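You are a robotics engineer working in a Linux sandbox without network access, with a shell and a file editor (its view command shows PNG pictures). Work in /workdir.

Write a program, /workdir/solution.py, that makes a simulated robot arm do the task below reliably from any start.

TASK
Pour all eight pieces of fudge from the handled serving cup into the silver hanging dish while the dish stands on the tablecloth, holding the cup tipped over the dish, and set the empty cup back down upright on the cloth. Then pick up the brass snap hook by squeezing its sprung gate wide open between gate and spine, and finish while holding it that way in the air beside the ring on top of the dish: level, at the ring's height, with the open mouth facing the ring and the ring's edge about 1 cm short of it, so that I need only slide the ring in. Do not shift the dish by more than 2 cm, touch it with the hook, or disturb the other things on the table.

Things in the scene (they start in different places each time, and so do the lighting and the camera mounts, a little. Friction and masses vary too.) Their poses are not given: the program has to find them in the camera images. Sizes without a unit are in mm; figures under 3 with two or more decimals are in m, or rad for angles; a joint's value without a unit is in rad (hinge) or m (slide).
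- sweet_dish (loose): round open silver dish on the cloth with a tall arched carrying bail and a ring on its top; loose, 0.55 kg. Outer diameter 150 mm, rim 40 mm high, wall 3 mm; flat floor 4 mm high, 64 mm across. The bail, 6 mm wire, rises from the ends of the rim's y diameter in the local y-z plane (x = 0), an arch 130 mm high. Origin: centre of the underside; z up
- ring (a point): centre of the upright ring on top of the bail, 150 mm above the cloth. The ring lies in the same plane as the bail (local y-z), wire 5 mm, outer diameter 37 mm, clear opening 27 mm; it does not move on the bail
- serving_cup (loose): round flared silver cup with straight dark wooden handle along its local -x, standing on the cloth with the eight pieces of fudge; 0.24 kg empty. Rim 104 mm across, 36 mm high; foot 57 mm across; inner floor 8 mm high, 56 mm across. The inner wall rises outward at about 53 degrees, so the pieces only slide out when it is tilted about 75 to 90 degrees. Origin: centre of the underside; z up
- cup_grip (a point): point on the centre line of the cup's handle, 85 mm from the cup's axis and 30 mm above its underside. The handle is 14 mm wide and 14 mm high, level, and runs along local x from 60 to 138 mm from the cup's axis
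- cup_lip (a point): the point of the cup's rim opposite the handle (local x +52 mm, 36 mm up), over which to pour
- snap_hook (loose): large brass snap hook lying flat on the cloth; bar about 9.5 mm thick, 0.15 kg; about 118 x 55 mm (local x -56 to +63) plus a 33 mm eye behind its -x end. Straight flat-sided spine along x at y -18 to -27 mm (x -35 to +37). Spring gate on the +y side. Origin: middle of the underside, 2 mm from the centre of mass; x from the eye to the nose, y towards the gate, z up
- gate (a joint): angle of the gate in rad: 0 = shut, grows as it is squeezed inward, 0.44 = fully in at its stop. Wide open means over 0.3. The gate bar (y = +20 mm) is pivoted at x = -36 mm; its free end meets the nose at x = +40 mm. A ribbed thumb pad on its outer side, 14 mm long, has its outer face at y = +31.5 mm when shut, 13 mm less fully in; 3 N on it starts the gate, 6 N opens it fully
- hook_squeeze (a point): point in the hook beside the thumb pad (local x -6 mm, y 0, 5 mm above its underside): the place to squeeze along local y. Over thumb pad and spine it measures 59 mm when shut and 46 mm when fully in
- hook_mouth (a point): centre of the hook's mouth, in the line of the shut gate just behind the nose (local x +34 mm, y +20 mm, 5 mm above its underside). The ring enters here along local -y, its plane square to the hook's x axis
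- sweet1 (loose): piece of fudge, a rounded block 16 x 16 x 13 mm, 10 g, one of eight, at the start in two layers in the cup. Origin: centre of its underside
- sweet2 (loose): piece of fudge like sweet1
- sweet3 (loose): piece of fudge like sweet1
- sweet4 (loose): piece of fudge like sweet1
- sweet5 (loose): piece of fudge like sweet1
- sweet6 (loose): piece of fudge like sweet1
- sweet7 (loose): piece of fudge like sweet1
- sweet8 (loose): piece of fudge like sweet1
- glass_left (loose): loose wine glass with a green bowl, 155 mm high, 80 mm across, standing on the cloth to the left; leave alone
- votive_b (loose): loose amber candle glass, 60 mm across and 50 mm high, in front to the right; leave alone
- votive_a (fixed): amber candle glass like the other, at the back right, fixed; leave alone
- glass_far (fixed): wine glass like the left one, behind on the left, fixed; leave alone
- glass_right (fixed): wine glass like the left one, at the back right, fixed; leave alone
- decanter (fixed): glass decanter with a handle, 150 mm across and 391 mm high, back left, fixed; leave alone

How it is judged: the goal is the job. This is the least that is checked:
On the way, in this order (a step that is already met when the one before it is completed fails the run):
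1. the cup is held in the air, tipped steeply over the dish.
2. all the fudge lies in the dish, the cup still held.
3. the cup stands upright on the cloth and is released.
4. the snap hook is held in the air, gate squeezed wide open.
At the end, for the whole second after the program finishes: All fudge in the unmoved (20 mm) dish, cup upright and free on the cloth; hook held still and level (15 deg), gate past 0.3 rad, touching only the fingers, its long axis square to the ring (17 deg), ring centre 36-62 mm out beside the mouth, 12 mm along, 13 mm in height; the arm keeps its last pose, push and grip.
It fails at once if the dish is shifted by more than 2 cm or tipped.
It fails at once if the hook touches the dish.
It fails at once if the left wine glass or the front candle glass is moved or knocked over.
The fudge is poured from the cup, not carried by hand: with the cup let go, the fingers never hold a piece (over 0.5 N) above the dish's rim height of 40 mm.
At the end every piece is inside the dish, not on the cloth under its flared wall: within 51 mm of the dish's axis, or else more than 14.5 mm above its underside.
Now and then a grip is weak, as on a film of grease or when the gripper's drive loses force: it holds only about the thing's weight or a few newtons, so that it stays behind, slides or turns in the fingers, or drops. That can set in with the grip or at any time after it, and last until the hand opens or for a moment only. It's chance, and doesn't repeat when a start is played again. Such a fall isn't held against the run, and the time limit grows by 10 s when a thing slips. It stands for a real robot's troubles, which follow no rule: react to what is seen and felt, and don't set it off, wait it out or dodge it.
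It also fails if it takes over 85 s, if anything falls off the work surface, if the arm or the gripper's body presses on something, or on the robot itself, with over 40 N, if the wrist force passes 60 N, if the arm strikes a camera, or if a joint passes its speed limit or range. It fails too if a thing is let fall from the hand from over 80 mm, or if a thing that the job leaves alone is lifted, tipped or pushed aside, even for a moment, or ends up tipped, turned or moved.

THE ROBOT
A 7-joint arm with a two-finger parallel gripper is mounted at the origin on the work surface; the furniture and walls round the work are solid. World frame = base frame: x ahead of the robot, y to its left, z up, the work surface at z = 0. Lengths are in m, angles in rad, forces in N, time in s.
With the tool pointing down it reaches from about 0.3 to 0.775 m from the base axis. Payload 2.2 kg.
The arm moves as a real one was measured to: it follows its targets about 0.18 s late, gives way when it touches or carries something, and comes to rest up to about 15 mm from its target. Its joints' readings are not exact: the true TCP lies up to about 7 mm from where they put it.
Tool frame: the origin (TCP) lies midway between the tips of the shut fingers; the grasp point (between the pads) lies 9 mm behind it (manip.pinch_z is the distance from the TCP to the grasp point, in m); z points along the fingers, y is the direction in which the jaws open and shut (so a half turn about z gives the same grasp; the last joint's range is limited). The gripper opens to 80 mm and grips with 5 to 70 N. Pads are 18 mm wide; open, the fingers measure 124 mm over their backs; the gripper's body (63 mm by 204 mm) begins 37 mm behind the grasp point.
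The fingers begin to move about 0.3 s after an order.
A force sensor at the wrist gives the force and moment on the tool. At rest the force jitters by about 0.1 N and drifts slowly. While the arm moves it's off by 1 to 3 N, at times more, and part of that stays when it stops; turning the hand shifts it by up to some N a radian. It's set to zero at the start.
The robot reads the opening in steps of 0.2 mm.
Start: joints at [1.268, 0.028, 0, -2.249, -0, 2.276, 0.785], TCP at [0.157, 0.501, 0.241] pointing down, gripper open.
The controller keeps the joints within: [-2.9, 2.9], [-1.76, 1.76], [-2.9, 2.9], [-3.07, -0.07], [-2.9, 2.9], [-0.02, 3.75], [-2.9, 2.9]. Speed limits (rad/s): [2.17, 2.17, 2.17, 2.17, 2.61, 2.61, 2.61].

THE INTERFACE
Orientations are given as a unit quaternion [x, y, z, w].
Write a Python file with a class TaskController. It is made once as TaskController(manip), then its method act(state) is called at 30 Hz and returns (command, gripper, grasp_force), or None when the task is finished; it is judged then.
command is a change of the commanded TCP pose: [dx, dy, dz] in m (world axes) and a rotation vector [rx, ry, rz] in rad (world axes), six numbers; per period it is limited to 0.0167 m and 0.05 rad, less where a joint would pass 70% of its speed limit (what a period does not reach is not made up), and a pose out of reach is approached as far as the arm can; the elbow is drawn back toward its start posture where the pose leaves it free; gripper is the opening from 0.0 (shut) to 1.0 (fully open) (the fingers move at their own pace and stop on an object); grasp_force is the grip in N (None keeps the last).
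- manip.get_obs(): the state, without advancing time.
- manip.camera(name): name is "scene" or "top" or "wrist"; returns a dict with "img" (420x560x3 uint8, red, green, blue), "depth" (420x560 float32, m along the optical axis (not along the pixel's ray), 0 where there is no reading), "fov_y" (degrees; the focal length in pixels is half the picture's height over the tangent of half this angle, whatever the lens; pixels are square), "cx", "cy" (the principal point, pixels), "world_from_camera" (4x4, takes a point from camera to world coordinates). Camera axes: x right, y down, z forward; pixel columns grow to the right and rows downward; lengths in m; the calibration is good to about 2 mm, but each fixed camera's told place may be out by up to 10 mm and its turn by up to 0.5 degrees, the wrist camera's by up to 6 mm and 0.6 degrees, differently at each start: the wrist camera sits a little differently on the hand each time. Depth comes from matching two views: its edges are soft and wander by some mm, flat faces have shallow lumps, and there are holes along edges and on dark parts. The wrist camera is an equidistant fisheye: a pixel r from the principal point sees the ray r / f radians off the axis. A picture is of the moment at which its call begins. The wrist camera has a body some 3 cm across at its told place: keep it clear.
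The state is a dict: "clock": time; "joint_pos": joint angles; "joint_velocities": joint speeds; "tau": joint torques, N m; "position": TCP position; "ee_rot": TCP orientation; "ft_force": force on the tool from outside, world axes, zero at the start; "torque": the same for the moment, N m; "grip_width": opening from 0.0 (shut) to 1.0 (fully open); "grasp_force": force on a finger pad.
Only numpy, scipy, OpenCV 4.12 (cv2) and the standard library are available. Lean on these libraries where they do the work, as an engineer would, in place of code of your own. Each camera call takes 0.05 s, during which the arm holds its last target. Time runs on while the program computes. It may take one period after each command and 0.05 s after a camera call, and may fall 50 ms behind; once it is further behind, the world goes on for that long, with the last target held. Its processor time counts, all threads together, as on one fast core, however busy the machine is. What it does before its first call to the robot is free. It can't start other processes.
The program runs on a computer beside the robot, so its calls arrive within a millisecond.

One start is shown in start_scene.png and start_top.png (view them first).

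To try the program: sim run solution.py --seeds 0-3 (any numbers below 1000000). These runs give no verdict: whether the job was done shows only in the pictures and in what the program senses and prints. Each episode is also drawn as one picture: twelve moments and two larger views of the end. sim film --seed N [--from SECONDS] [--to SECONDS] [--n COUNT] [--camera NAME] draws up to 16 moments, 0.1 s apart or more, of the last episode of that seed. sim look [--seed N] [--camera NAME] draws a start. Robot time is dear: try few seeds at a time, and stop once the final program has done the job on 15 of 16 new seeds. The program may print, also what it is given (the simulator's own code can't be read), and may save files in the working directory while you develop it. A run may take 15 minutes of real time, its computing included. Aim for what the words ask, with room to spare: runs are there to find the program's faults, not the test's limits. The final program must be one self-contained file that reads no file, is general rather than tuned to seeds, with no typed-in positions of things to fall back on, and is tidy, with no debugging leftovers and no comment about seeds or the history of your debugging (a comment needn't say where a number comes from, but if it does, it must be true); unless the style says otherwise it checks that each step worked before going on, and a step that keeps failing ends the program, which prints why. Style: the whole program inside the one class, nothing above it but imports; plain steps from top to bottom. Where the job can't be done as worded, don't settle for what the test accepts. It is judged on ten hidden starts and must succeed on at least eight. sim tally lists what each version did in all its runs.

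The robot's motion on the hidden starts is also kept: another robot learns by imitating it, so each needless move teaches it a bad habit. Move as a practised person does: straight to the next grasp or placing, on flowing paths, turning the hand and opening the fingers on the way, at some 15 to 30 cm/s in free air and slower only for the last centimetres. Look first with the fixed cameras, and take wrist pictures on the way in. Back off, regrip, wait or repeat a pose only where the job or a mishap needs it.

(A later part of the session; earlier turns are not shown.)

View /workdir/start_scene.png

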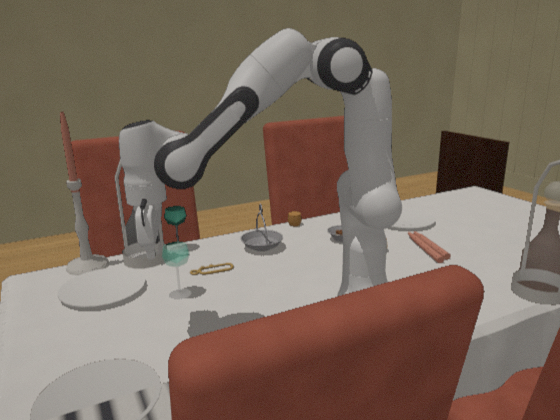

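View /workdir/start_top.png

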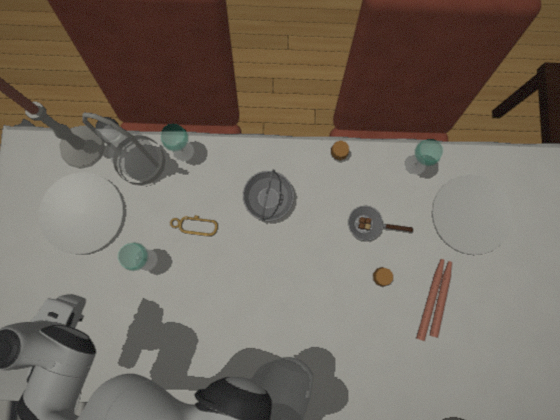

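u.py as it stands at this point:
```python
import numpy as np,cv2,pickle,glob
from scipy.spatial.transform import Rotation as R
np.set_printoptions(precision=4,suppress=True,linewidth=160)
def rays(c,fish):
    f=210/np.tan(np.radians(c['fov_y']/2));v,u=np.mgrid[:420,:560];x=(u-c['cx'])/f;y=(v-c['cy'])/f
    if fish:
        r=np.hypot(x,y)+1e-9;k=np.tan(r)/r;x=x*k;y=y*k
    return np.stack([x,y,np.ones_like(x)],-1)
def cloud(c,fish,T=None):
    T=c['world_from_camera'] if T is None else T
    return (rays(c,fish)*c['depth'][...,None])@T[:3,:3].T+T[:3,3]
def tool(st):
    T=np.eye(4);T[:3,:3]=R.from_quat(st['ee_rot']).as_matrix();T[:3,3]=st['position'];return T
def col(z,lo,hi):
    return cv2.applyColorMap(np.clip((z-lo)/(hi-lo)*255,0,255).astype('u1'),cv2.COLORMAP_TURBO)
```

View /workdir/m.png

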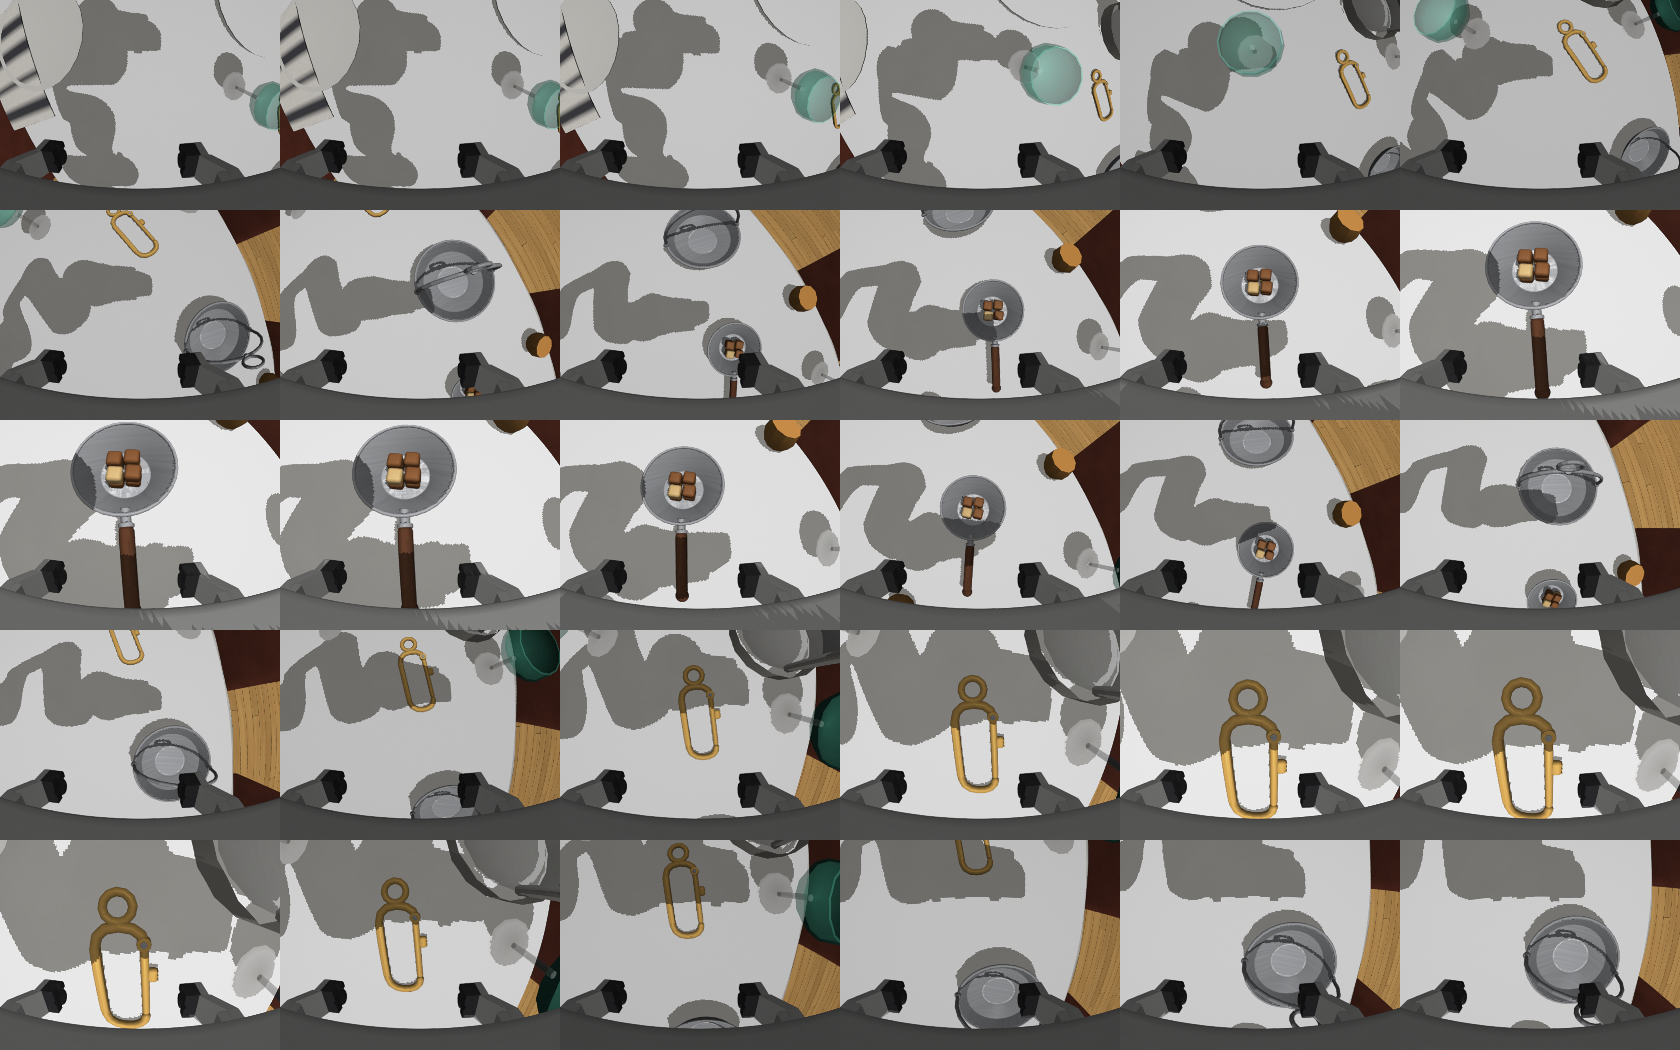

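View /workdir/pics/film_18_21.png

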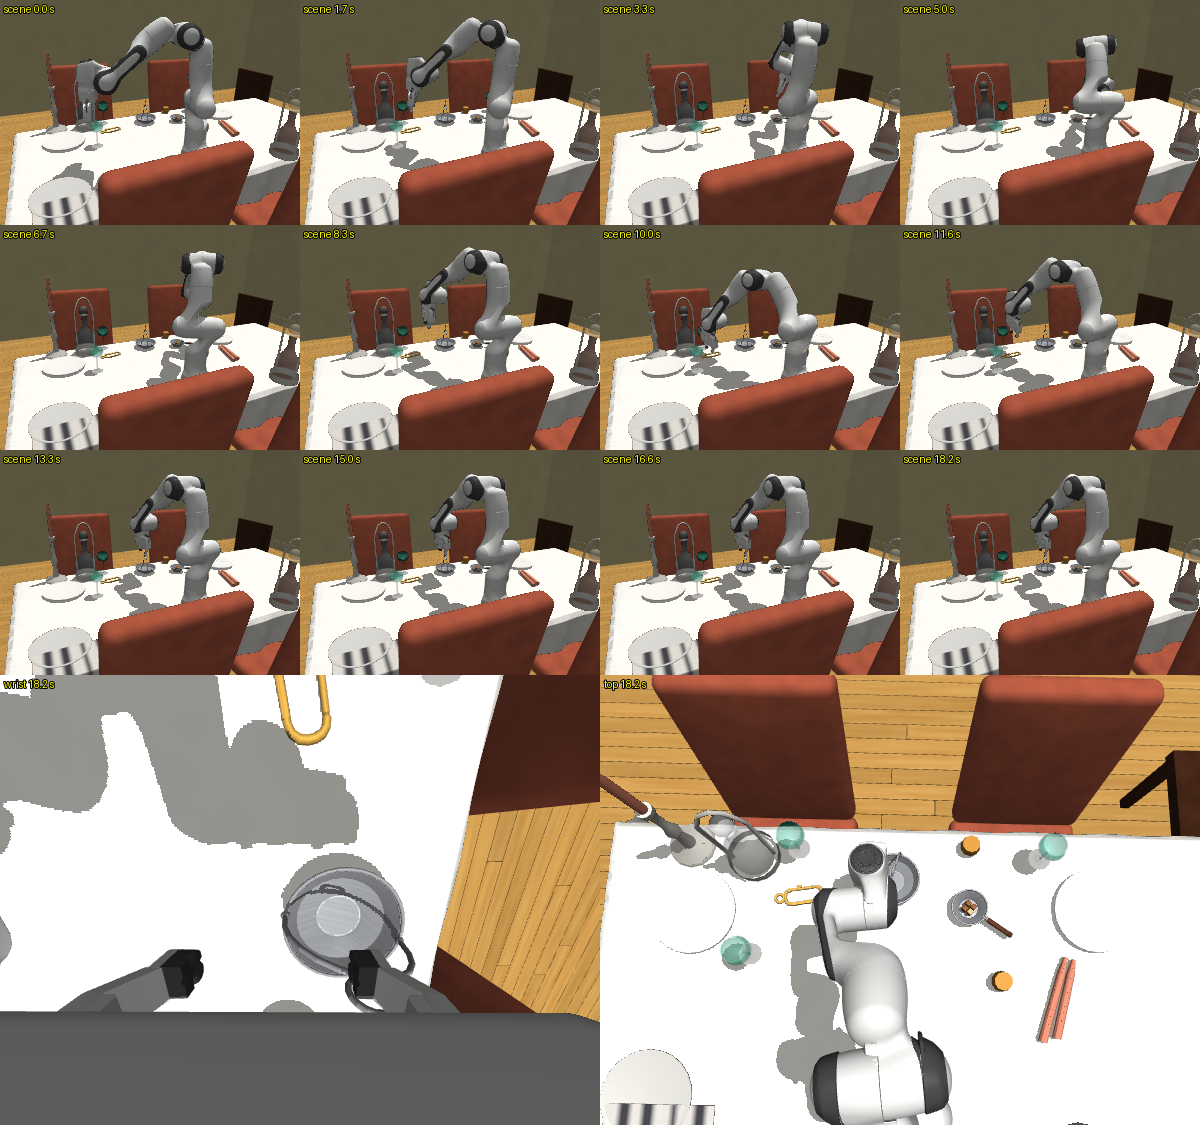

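```bash
cd /workdir; cat > step.py <<'E'
import numpy as np,pickle
class TaskController:
    def __init__(s,m): s.m=m;s.g=s.run()
    def act(s,st): s.st=st;return next(s.g,None)
    def run(s):
        for ax,a in((1,-.015),(1,.015),(0,.015),(2,.015),(2,-.015),(4,.045)):
            p0=s.st['position'].copy();o=[]
            for i in range(27):
                c=np.zeros(6);c[ax]=a*(i<2);yield c,1.,20
                from scipy.spatial.transform import Rotation as R
                if i==0:r0=R.from_quat(s.st['ee_rot'])
                o.append((s.st['position']-p0)[ax]*1000 if ax<3 else (R.from_quat(s.st['ee_rot'])*r0.inv()).as_rotvec()[1]*1000)
            print(ax,a*2,np.round(o,1).tolist())
        o=[]
        for i in range(45):
            yield np.zeros(6),.3,20
            o.append(s.st['grip_width']*80)
        print(np.round(o,1).tolist())
E
sim run step.py --seeds 20
cat > shp.py <<'E'
from u import *
def level(st,c,off=np.zeros(3)):
    T=c['world_from_camera'].copy();T[:3,3]+=tool(st)[:3,:3]@off
    P=cloud(c,1,T);p=P[(abs(P[...,2])<.02)&(c['depth']>0)];p0=st['position'];k=abs(p[:,2]-np.median(p[:,2]))<.005
    for j in range(5):
      A=np.c_[p[:,:2]-p0[:2],np.ones(len(p))];w=np.linalg.lstsq(A[k],p[k,2],rcond=None)[0];r=p[:,2]-A@w;k=abs(r)<2.5*r[k].std()
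    Q=R.from_rotvec([-w[1],w[0],0]).as_matrix();T[:3,:3]=Q@T[:3,:3];T[:3,3]=p0+Q@(T[:3,3]-p0)-[0,0,w[2]]
    return cloud(c,1,T),T
def plot(im,X,x0,y0,s,c=0):
    u=(x0+X[:,0]*s).astype(int);v=(y0-X[:,1]*s).astype(int);k=(u>=0)&(u<im.shape[1])&(v>=0)&(v<im.shape[0]);im[v[k],u[k]]=c
if __name__=='__main__':
  from scipy.optimize import least_squares as ls
  top,pics,log=pickle.load(open(sorted(glob.glob('data/fly*'))[1],'rb'))
  im=np.full((1100,1800,3),255,'u1');im[::50]=200;im[:,::50]=200
  _,st,c=pics[7];P,T=level(st,c);p=P[c['depth']>.14];p=p[np.hypot(p[:,0]-.594,p[:,1]-.018)<.1]
  q=p[(p[:,2]>.034)&(p[:,2]<.042)];x=ls(lambda x:np.hypot(*(q[:,:2]-x[:2]).T)-x[2],[.594,.018,.07],loss='cauchy',f_scale=.002).x;print(x)
  plot(im,np.c_[np.hypot(*(p[:,:2]-x[:2]).T),p[:,2]],0,1000,5000)
  q=p[p[:,2]>.05];e=np.linalg.svd(q[:,:2]-x[:2],full_matrices=False)[2]
  for i,cc in((7,0),(19,(0,0,255)),(29,(255,0,0))):
    _,st,c=pics[i];P,T=level(st,c);p=P[c['depth']>.14];p=p[np.hypot(p[:,0]-.594,p[:,1]-.018)<.1];q=p[p[:,2]>.03]
    q=q[abs((q[:,:2]-x[:2])@e[1])<.008]
    plot(im,np.c_[(q[:,:2]-x[:2])@e[0],q[:,2]],900,1000,5000,cc)
    q=p[p[:,2]>.05];plot(im,np.c_[(q[:,:2]-x[:2])@e[1],q[:,2]],1500,1000,5000,cc)
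  cv2.imwrite('m.png',im)
  im=np.full((1100,1800,3),255,'u1');im[::50]=200;im[:,::50]=200
  _,st,c=pics[11];P,T=level(st,c);p=P[c['depth']>.12];p=p[(p[:,2]>.002)&(np.hypot(p[:,0]-.516,p[:,1]+.226)<.13)]
  q=p[(p[:,2]>.032)&(p[:,2]<.038)];x=ls(lambda x:np.hypot(*(q[:,:2]-x[:2]).T)-x[2],[.52,-.215,.05],loss='cauchy',f_scale=.002).x;print(x)
  plot(im,np.c_[np.hypot(*(p[:,:2]-x[:2]).T),p[:,2]],0,300,5000)
  q=p[np.hypot(*(p[:,:2]-x[:2]).T)>.06];e=np.linalg.svd(q[:,:2]-x[:2],full_matrices=False)[2]
  plot(im,np.c_[(q[:,:2]-x[:2])@e[1],q[:,2]],1000,300,5000)
  _,st,c=pics[21];P,T=level(st,c)
  D=rays(c,1)@T[:3,:3].T;G=T[:3,3]+D*((.0048-T[2,3])/D[...,2:]);n=c['img']/np.median(c['img'].reshape(-1,3),0);w=(n[...,0]-n[...,2])/(n[...,0]+n[...,2]+.02)
  m=(w>.2)&(np.hypot(G[...,0]-.55,G[...,1]-.3)<.09);g=G[m][:,:2];(cx,cy),wh,a=cv2.minAreaRect((g*1000).astype('f4'));print(wh,a)
  e=np.linalg.svd(g-g.mean(0),full_matrices=False)[2][0];e*=-np.sign(e[1]);E=np.array([e,[-e[1],e[0]]]);g=(g-[cx/1e3,cy/1e3])@E.T
  for dx in(0,1):
    for dy in (0,1):plot(im,g,500-65+dx,750+dy,5000,c['img'][m][:,::-1])
  plot(im,np.c_[((P[m][:,:2]-[cx/1e3,cy/1e3])@E.T)[:,1],P[m][:,2]],1300,750,5000)
  cv2.imwrite('m2.png',im)
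  cv2.imwrite('m3.png',cv2.resize(np.hstack([pics[23][2]['img'][60:400,130:400,::-1],pics[12][2]['img'][:340,130:400,::-1]]),None,fx=3,fy=3))
E
python3 shp.py
```

View /workdir/m.png

View /workdir/m2.png

View /workdir/m3.png

```text
seed 20: ran (8.2 s)
  peaks (forces smoothed over 0.04 s; joint_speed as a share of its limit): {'wrist_N': 1.75, 'joint_speed': 0.18}
  printed:
    1 -0.03 [0.0, -0.0, -0.2, -1.6, -4.2, -7.4, -10.6, -13.4, -15.8, -17.7, -19.2, -20.3, -21.1, -21.6, -22.0, -22.3, -22.5, -22.7, -22.8, -22.8, -22.9, -23.0, -23.0, -23.1, -23.1, -23.1, -23.1]
    1 0.03 [0.0, -0.0, 0.1, 0.9, 2.7, 5.0, 7.3, 9.4, 11.1, 12.5, 13.5, 14.3, 14.8, 15.2, 15.4, 15.6, 15.7, 15.8, 15.9, 15.9, 16.0, 16.0, 16.0, 16.1, 16.1, 16.1, 16.1]
    0 0.03 [0.0, 0.0, 0.4, 2.0, 4.9, 8.7, 12.7, 16.4, 19.7, 22.3, 24.2, 25.5, 26.2, 26.4, 26.5, 26.5, 26.5, 26.6, 26.6, 26.6, 26.6, 26.6, 26.6, 26.6, 26.6, 26.6, 26.6]
    2 0.03 [-0.0, 0.0, 0.5, 2.1, 4.9, 8.5, 12.3, 16.0, 19.1, 21.8, 23.8, 25.2, 26.1, 26.5, 26.6, 26.6, 26.5, 26.5, 26.5, 26.5, 26.5, 26.5, 26.5, 26.5, 26.5, 26.5, 26.5]
    2 -0.03 [0.0, -0.0, -0.3, -1.5, -3.8, -7.0, -10.5, -13.9, -17.1, -19.8, -21.9, -23.5, -24.7, -25.4, -25.7, -25.7, -25.7, -25.7, -25.7, -25.7, -25.7, -25.7, -25.7, -25.7, -25.7, -25.6, -25.7]
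    4 0.09 [0.0, -0.0, 0.9, 8.0, 20.0, 31.3, 40.1, 46.4, 50.8, 53.7, 55.7, 57.0, 57.8, 58.3, 58.6, 58.7, 58.8, 58.8, 58.9, 58.9, 58.9, 58.9, 58.9, 58.9, 58.9, 58.9, 58.9]
    [80.0, 80.0, 80.0, 80.0, 80.0, 80.0, 80.0, 80.0, 80.0, 78.8, 76.6, 74.0, 70.8, 67.7, 64.5, 61.1, 57.7, 54.6, 51.2, 47.8, 44.6, 41.2, 37.8, 34.7, 31.3, 28.1, 25.9, 25.0, 24.5, 24.2, 24.0, 24.0, 24.0, 24.0, 24.0, 24.0, 24.0, 24.0, 24.0, 24.0, 24.0, 24.0, 24.0, 24.0, 24.0]
seed 20 drawn, picture: /workdir/pics/film_19_20.png
1 run
[0.5994 0.0107 0.0716]
[ 0.5173 -0.2165  0.0492]
(59.45402145385742, 146.94046020507812) 10.237241744995117
```

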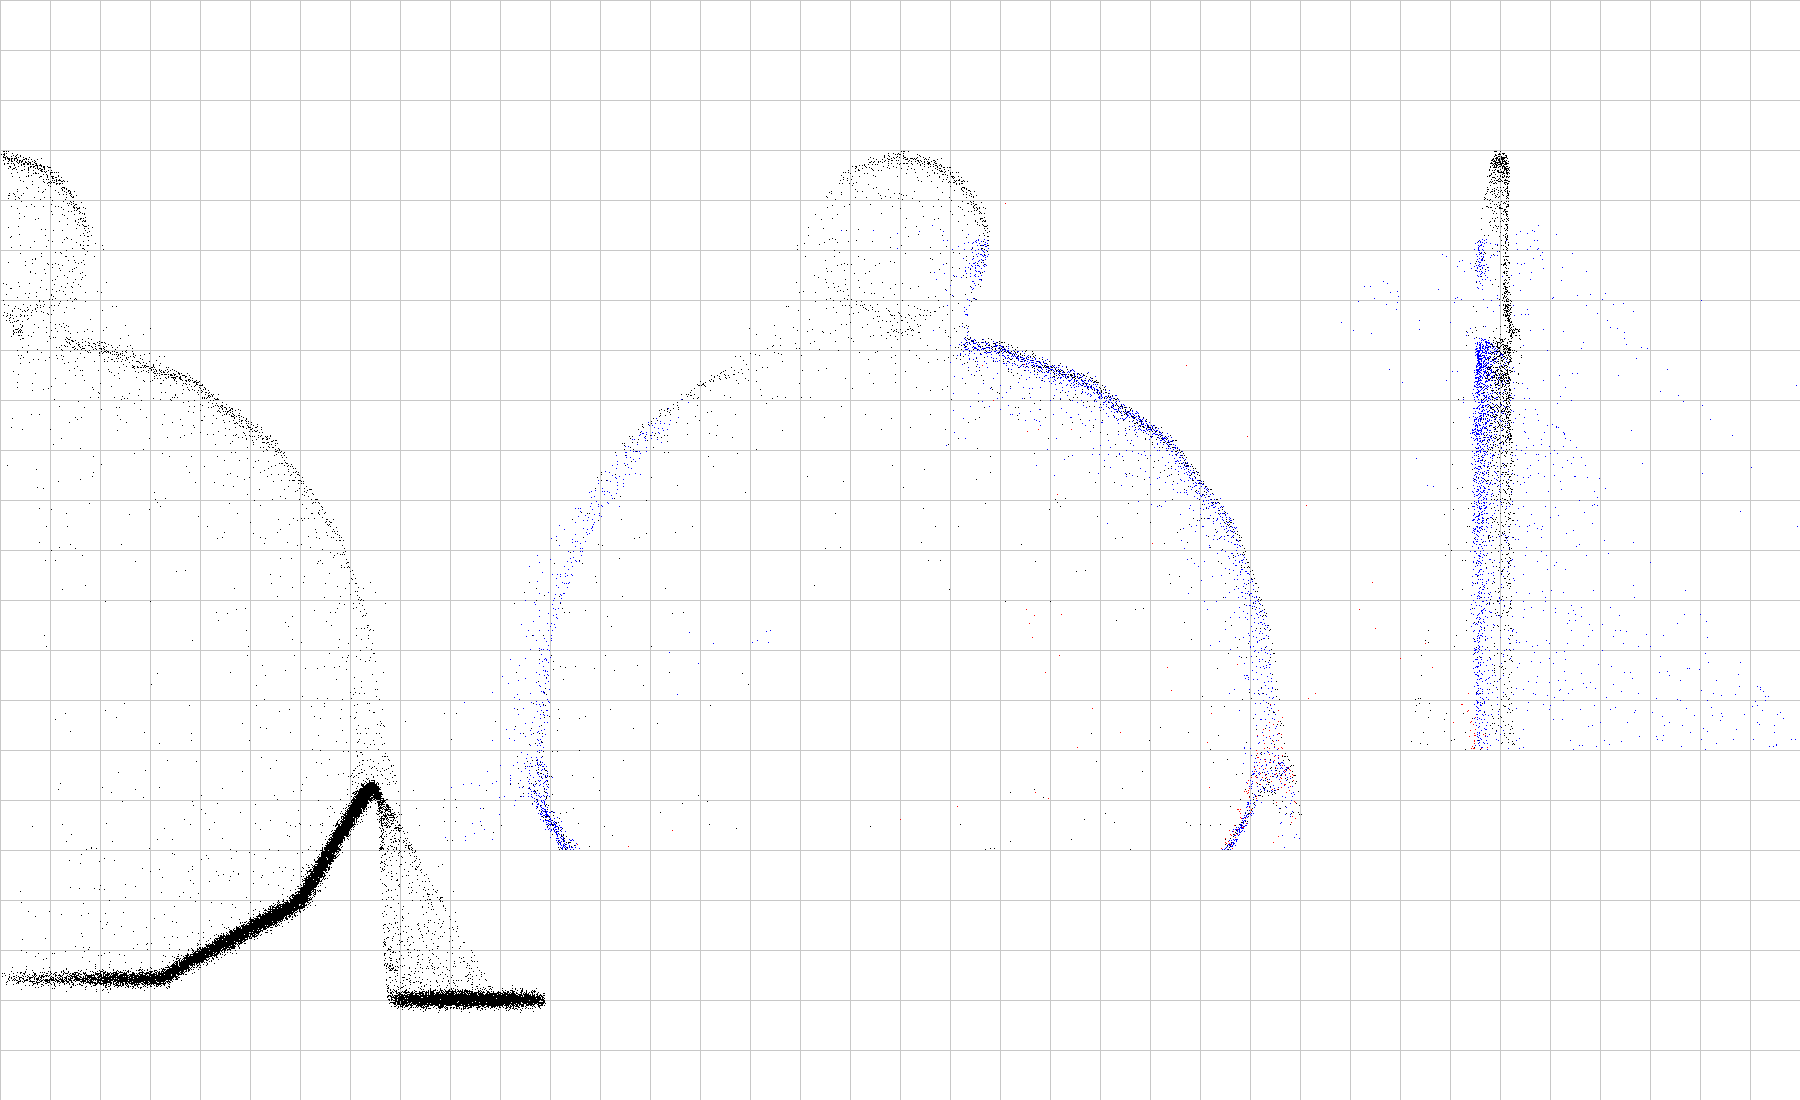

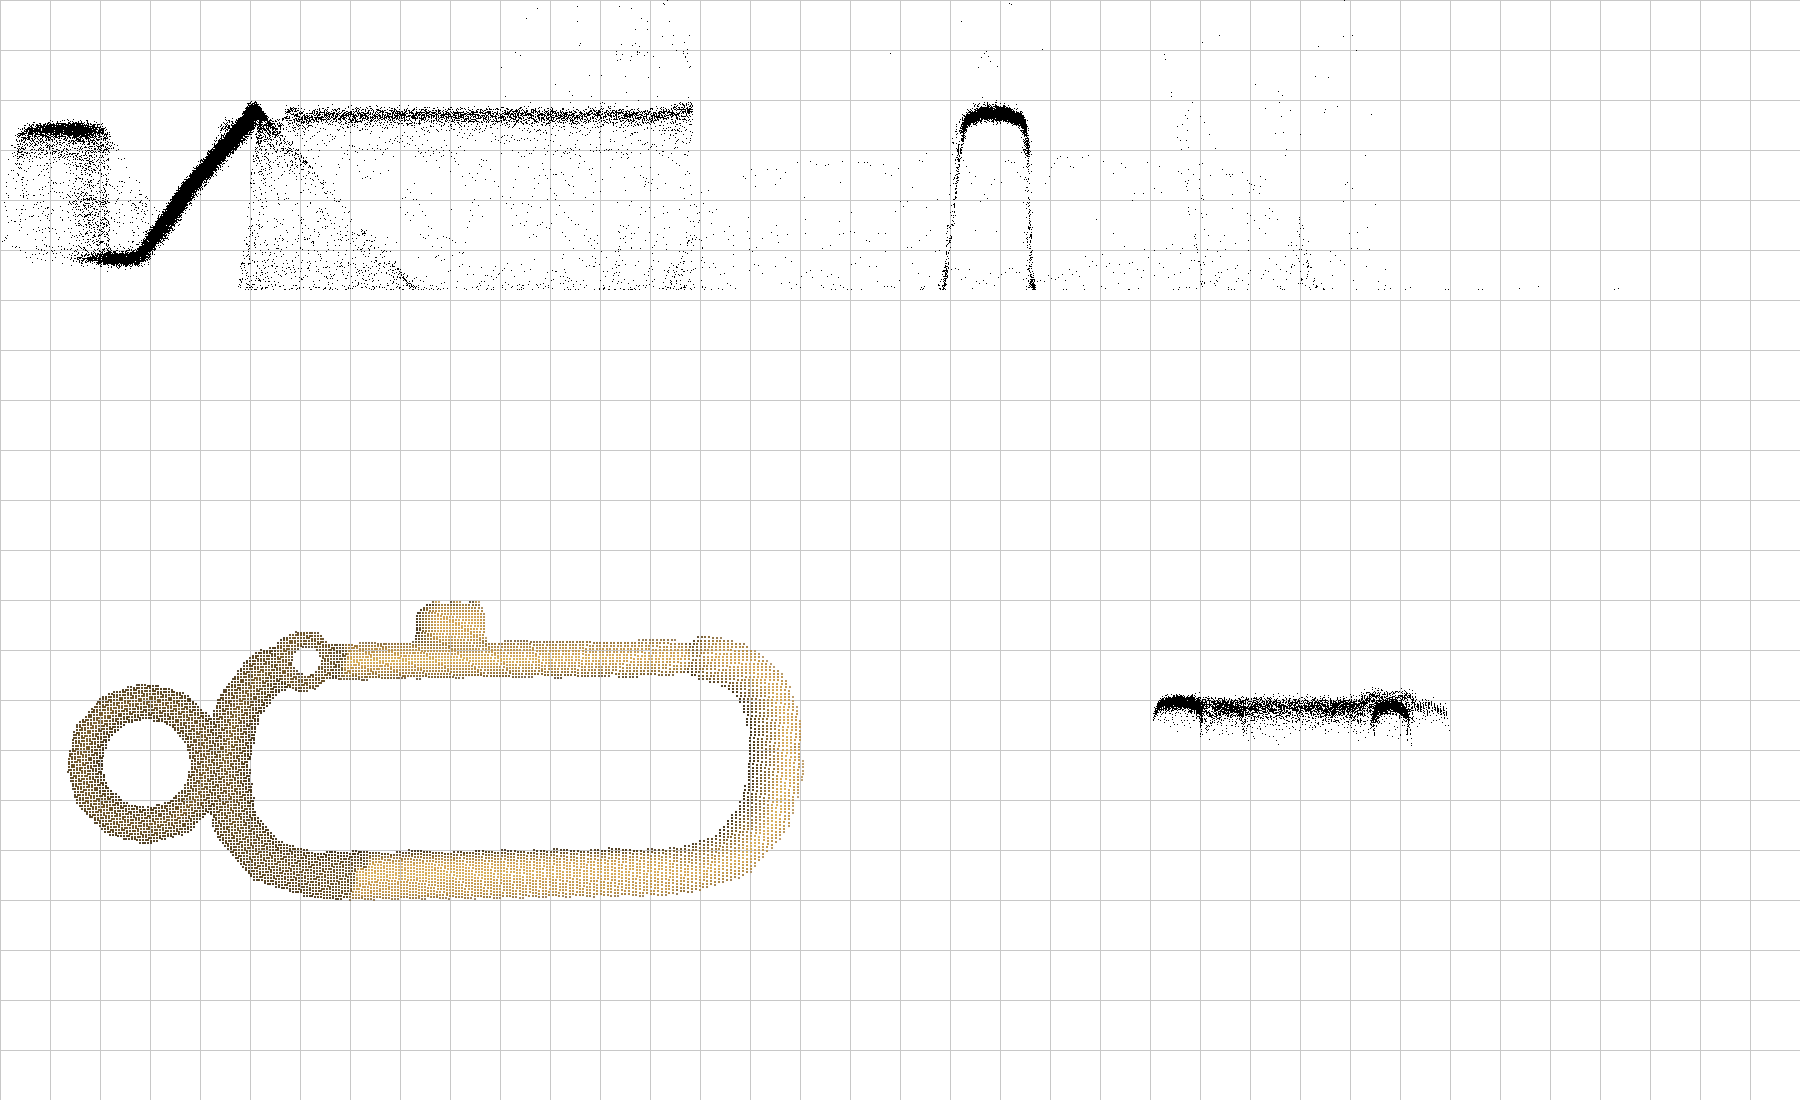

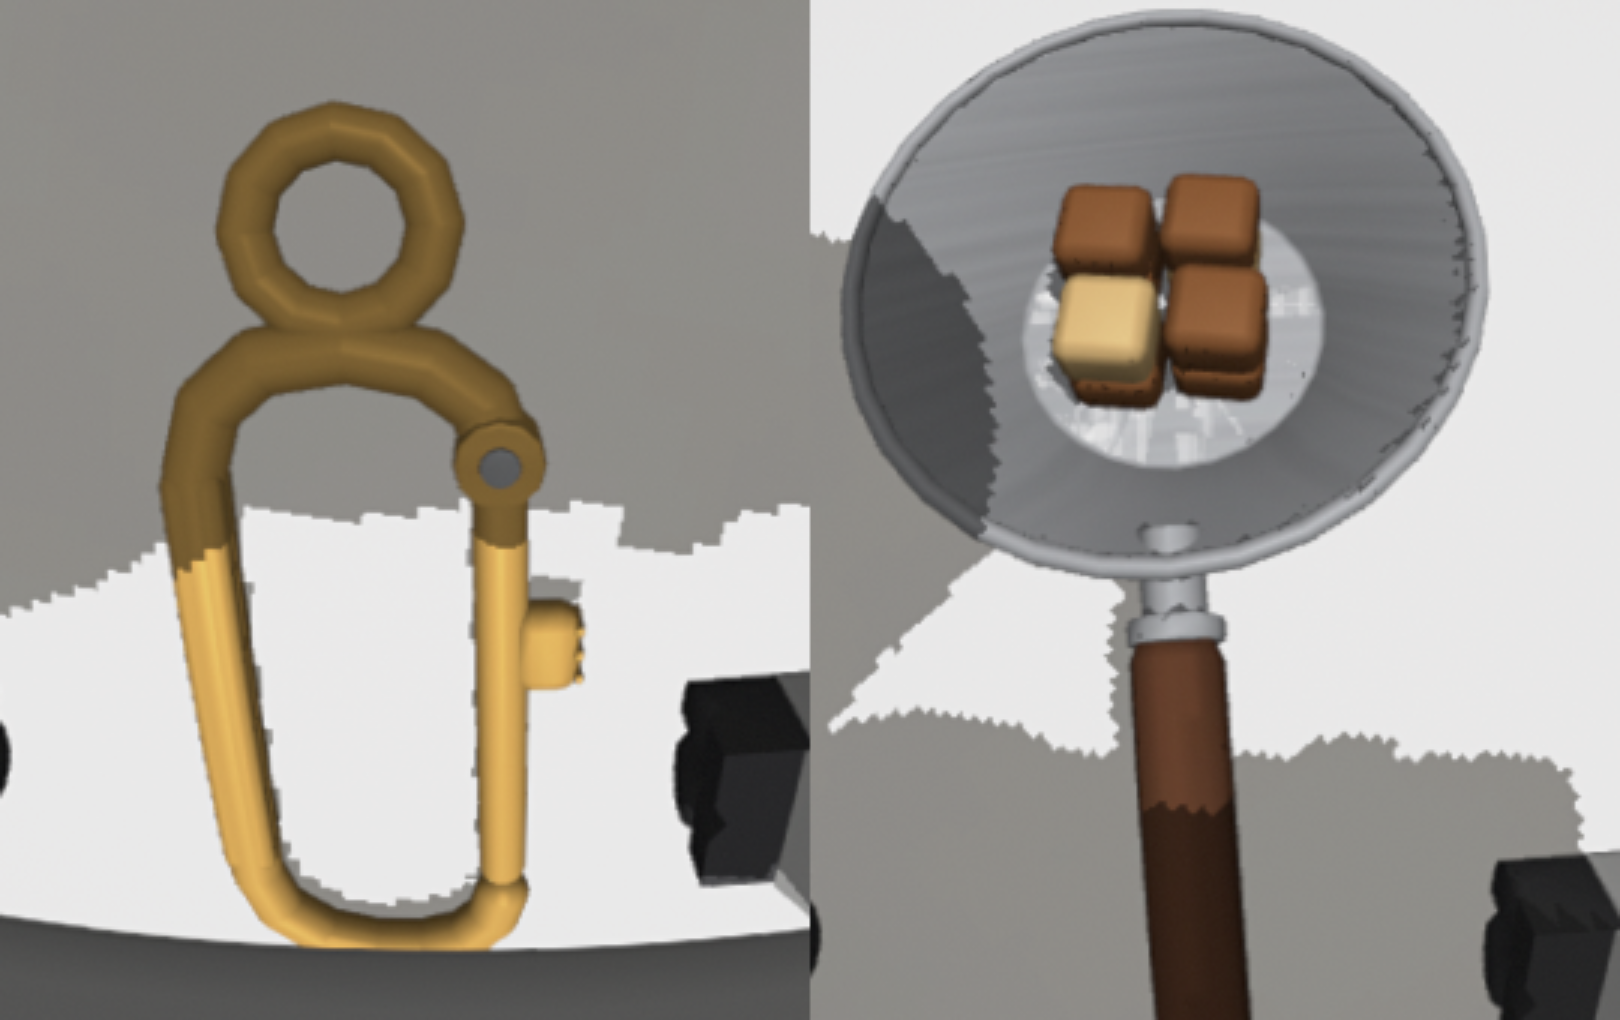

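```bash
cd /workdir; for s in $(seq 40 139); do sim look --seed $s --camera top; done | awk '{print $2}' >> l.txt; cat > stat.py <<'E'
from shp import *
c=pickle.load(open(sorted(glob.glob('data/cap*'))[0],'rb'))['top'];T=c['world_from_camera'];D=rays(c,0)@T[:3,:3].T
G=lambda z:(T[:3,3]+D*((z-T[2,3])/D[...,2:]))[...,:2]
G5,G135,G45,G30=G(.005),G(.135),G(.04),G(.033)
out=[]
for s,l in enumerate(open('l.txt')):
  im=cv2.imread(l.strip())[...,::-1].astype(float);n=im/np.median(im[240:300,200:350].reshape(-1,3),0);w=(n[...,0]-n[...,2])/(n[...,0]+n[...,2]+.02);g=(n[...,1]-n[...,0])/(n[...,1]+n[...,0]+.02)
  def comps(m,box,GG):
    M=np.zeros_like(m);M[box[0]:box[1],box[2]:box[3]]=m[box[0]:box[1],box[2]:box[3]]
    N,L,S,_=cv2.connectedComponentsWithStats(M.astype('u1'));return [GG[L==i] for i in np.argsort(-S[1:,4])+1 if S[i,4]>40]
  try:
    h=comps(w>.14,(175,270,130,260),G5)[0];e=np.linalg.svd(h-h.mean(0),full_matrices=False)[2][0];e*=-np.sign(e[1]);y=np.array([-e[1],e[0]])
    o=e*((h@e).max()-.069)+y*((h@y).min()+.027)
    def cl(p):
      q=np.abs([(p-o)@e,(p-o)@y])-[.02,.102];return np.linalg.norm(np.maximum(q,0))-.04
    gl=comps(g>.06,(225,310,90,190),G135)[0].mean(0);gf=comps(g>.06,(110,175,150,215),G135)[0].mean(0)
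    cs=comps(w>.08,(185,310,340,425),G30);v=[q for q in cs if len(q)>200][0].mean(0)-[0.002,-.003]
    hd=[q for q in cs if np.ptp(q,axis=0).max()>.055 and len(q)<200][0];e2=np.linalg.svd(hd-hd.mean(0),full_matrices=False)[2][0];e2*=np.sign(e2[1])
    r=v-hd.mean(0)
    out.append([s+10,*o*1000,np.degrees(np.arctan2(e[1],e[0]))+90,cl(gl)*1000,cl(gf)*1000,100-r@e2*1000,abs(r[0]*e2[1]-r[1]*e2[0])*1000])
  except Exception as ex: pass
o=np.array(out).round();print(len(o),o.min(0),o.max(0))
for k in(4,5,7):print(o[np.argsort(o[:,k])[:8]])
top,pics,log=pickle.load(open(sorted(glob.glob('data/fly*'))[1],'rb'))
for i in (3,21,22,25,26):
  _,st,c=pics[i];P,T=level(st,c);p=P[c['depth']>.05];p=p[(abs(p[:,1]-.3)<.03)&(p[:,0]>.63)] if i>3 else p[(abs(p[:,1]-.42)<.05)&(p[:,0]>.3)&(p[:,0]<.45)]
  print([(z,round(np.percentile(q[:,0],2)*1000)) for z in range(50,160,10) if len(q:=p[abs(p[:,2]-z/1000)<.003])>15])
E
python3 stat.py
```

```text
116 [ 10. 448. 242. -30.  -0.  -2.  19.  32.] [139. 577. 347.  26. 188. 107. 224. 255.]
[[ 67. 476. 297. -30.  -0.  84. 152. 130.]
 [136. 500. 321. -23.   8.  92. 180. 172.]
 [ 27. 517. 338. -20.  12.  65. 173. 162.]
 [ 72. 498. 344. -10.  25.  71. 134. 134.]
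 [ 58. 530. 347. -14.  33.  42. 131. 147.]
 [ 33. 462. 274. -26.  41.  78. 133. 175.]
 [ 10. 505. 346.  -9.  41.  53.  52. 172.]
 [ 66. 507. 316.   1.  42.  48. 178. 129.]]
[[120. 569. 323.  -2. 107.  -2. 148. 134.]
 [ 21. 549. 314.   7. 105.  -1. 186. 125.]
 [ 53. 572. 288. -14.  86.   6.  76. 134.]
 [ 31. 564. 282.  26. 188.  11. 132. 161.]
 [132. 577. 289.  25. 177.  13.  53. 230.]
 [101. 555. 276.   8. 124.  14. 135. 118.]
 [ 39. 566. 289.  10. 126.  14. 171. 111.]
 [ 12. 562. 324.  -1.  89.  15. 125. 126.]]
[[ 13. 566. 322.  18.  88.  25. 190.  32.]
 [ 92. 534. 247. -16.  84.  49. 165.  61.]
 [ 11. 540. 296.  -1. 118.  24. 185.  65.]
 [ 97. 487. 323. -21.  53.  65. 143.  66.]
 [ 52. 486. 331.  -2.  49.  77. 218.  74.]
 [113. 490. 312.   4.  82.  97. 188.  83.]
 [ 73. 545. 329. -24.  66.  25. 130. 101.]
 [ 54. 552. 328.  10. 101.  19. 127. 101.]]
[(100, 348), (110, 359), (120, 352), (130, 336), (140, 338), (150, 341)]
[(50, 692), (60, 692), (70, 691), (110, 638)]
[(100, 630)]
[(50, 692), (60, 692), (70, 691), (80, 645), (90, 632), (100, 635), (110, 661), (120, 657), (130, 653), (140, 632), (150, 630)]
[(50, 691), (60, 692), (100, 667), (110, 661), (120, 658), (130, 656), (140, 658), (150, 661)]
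```

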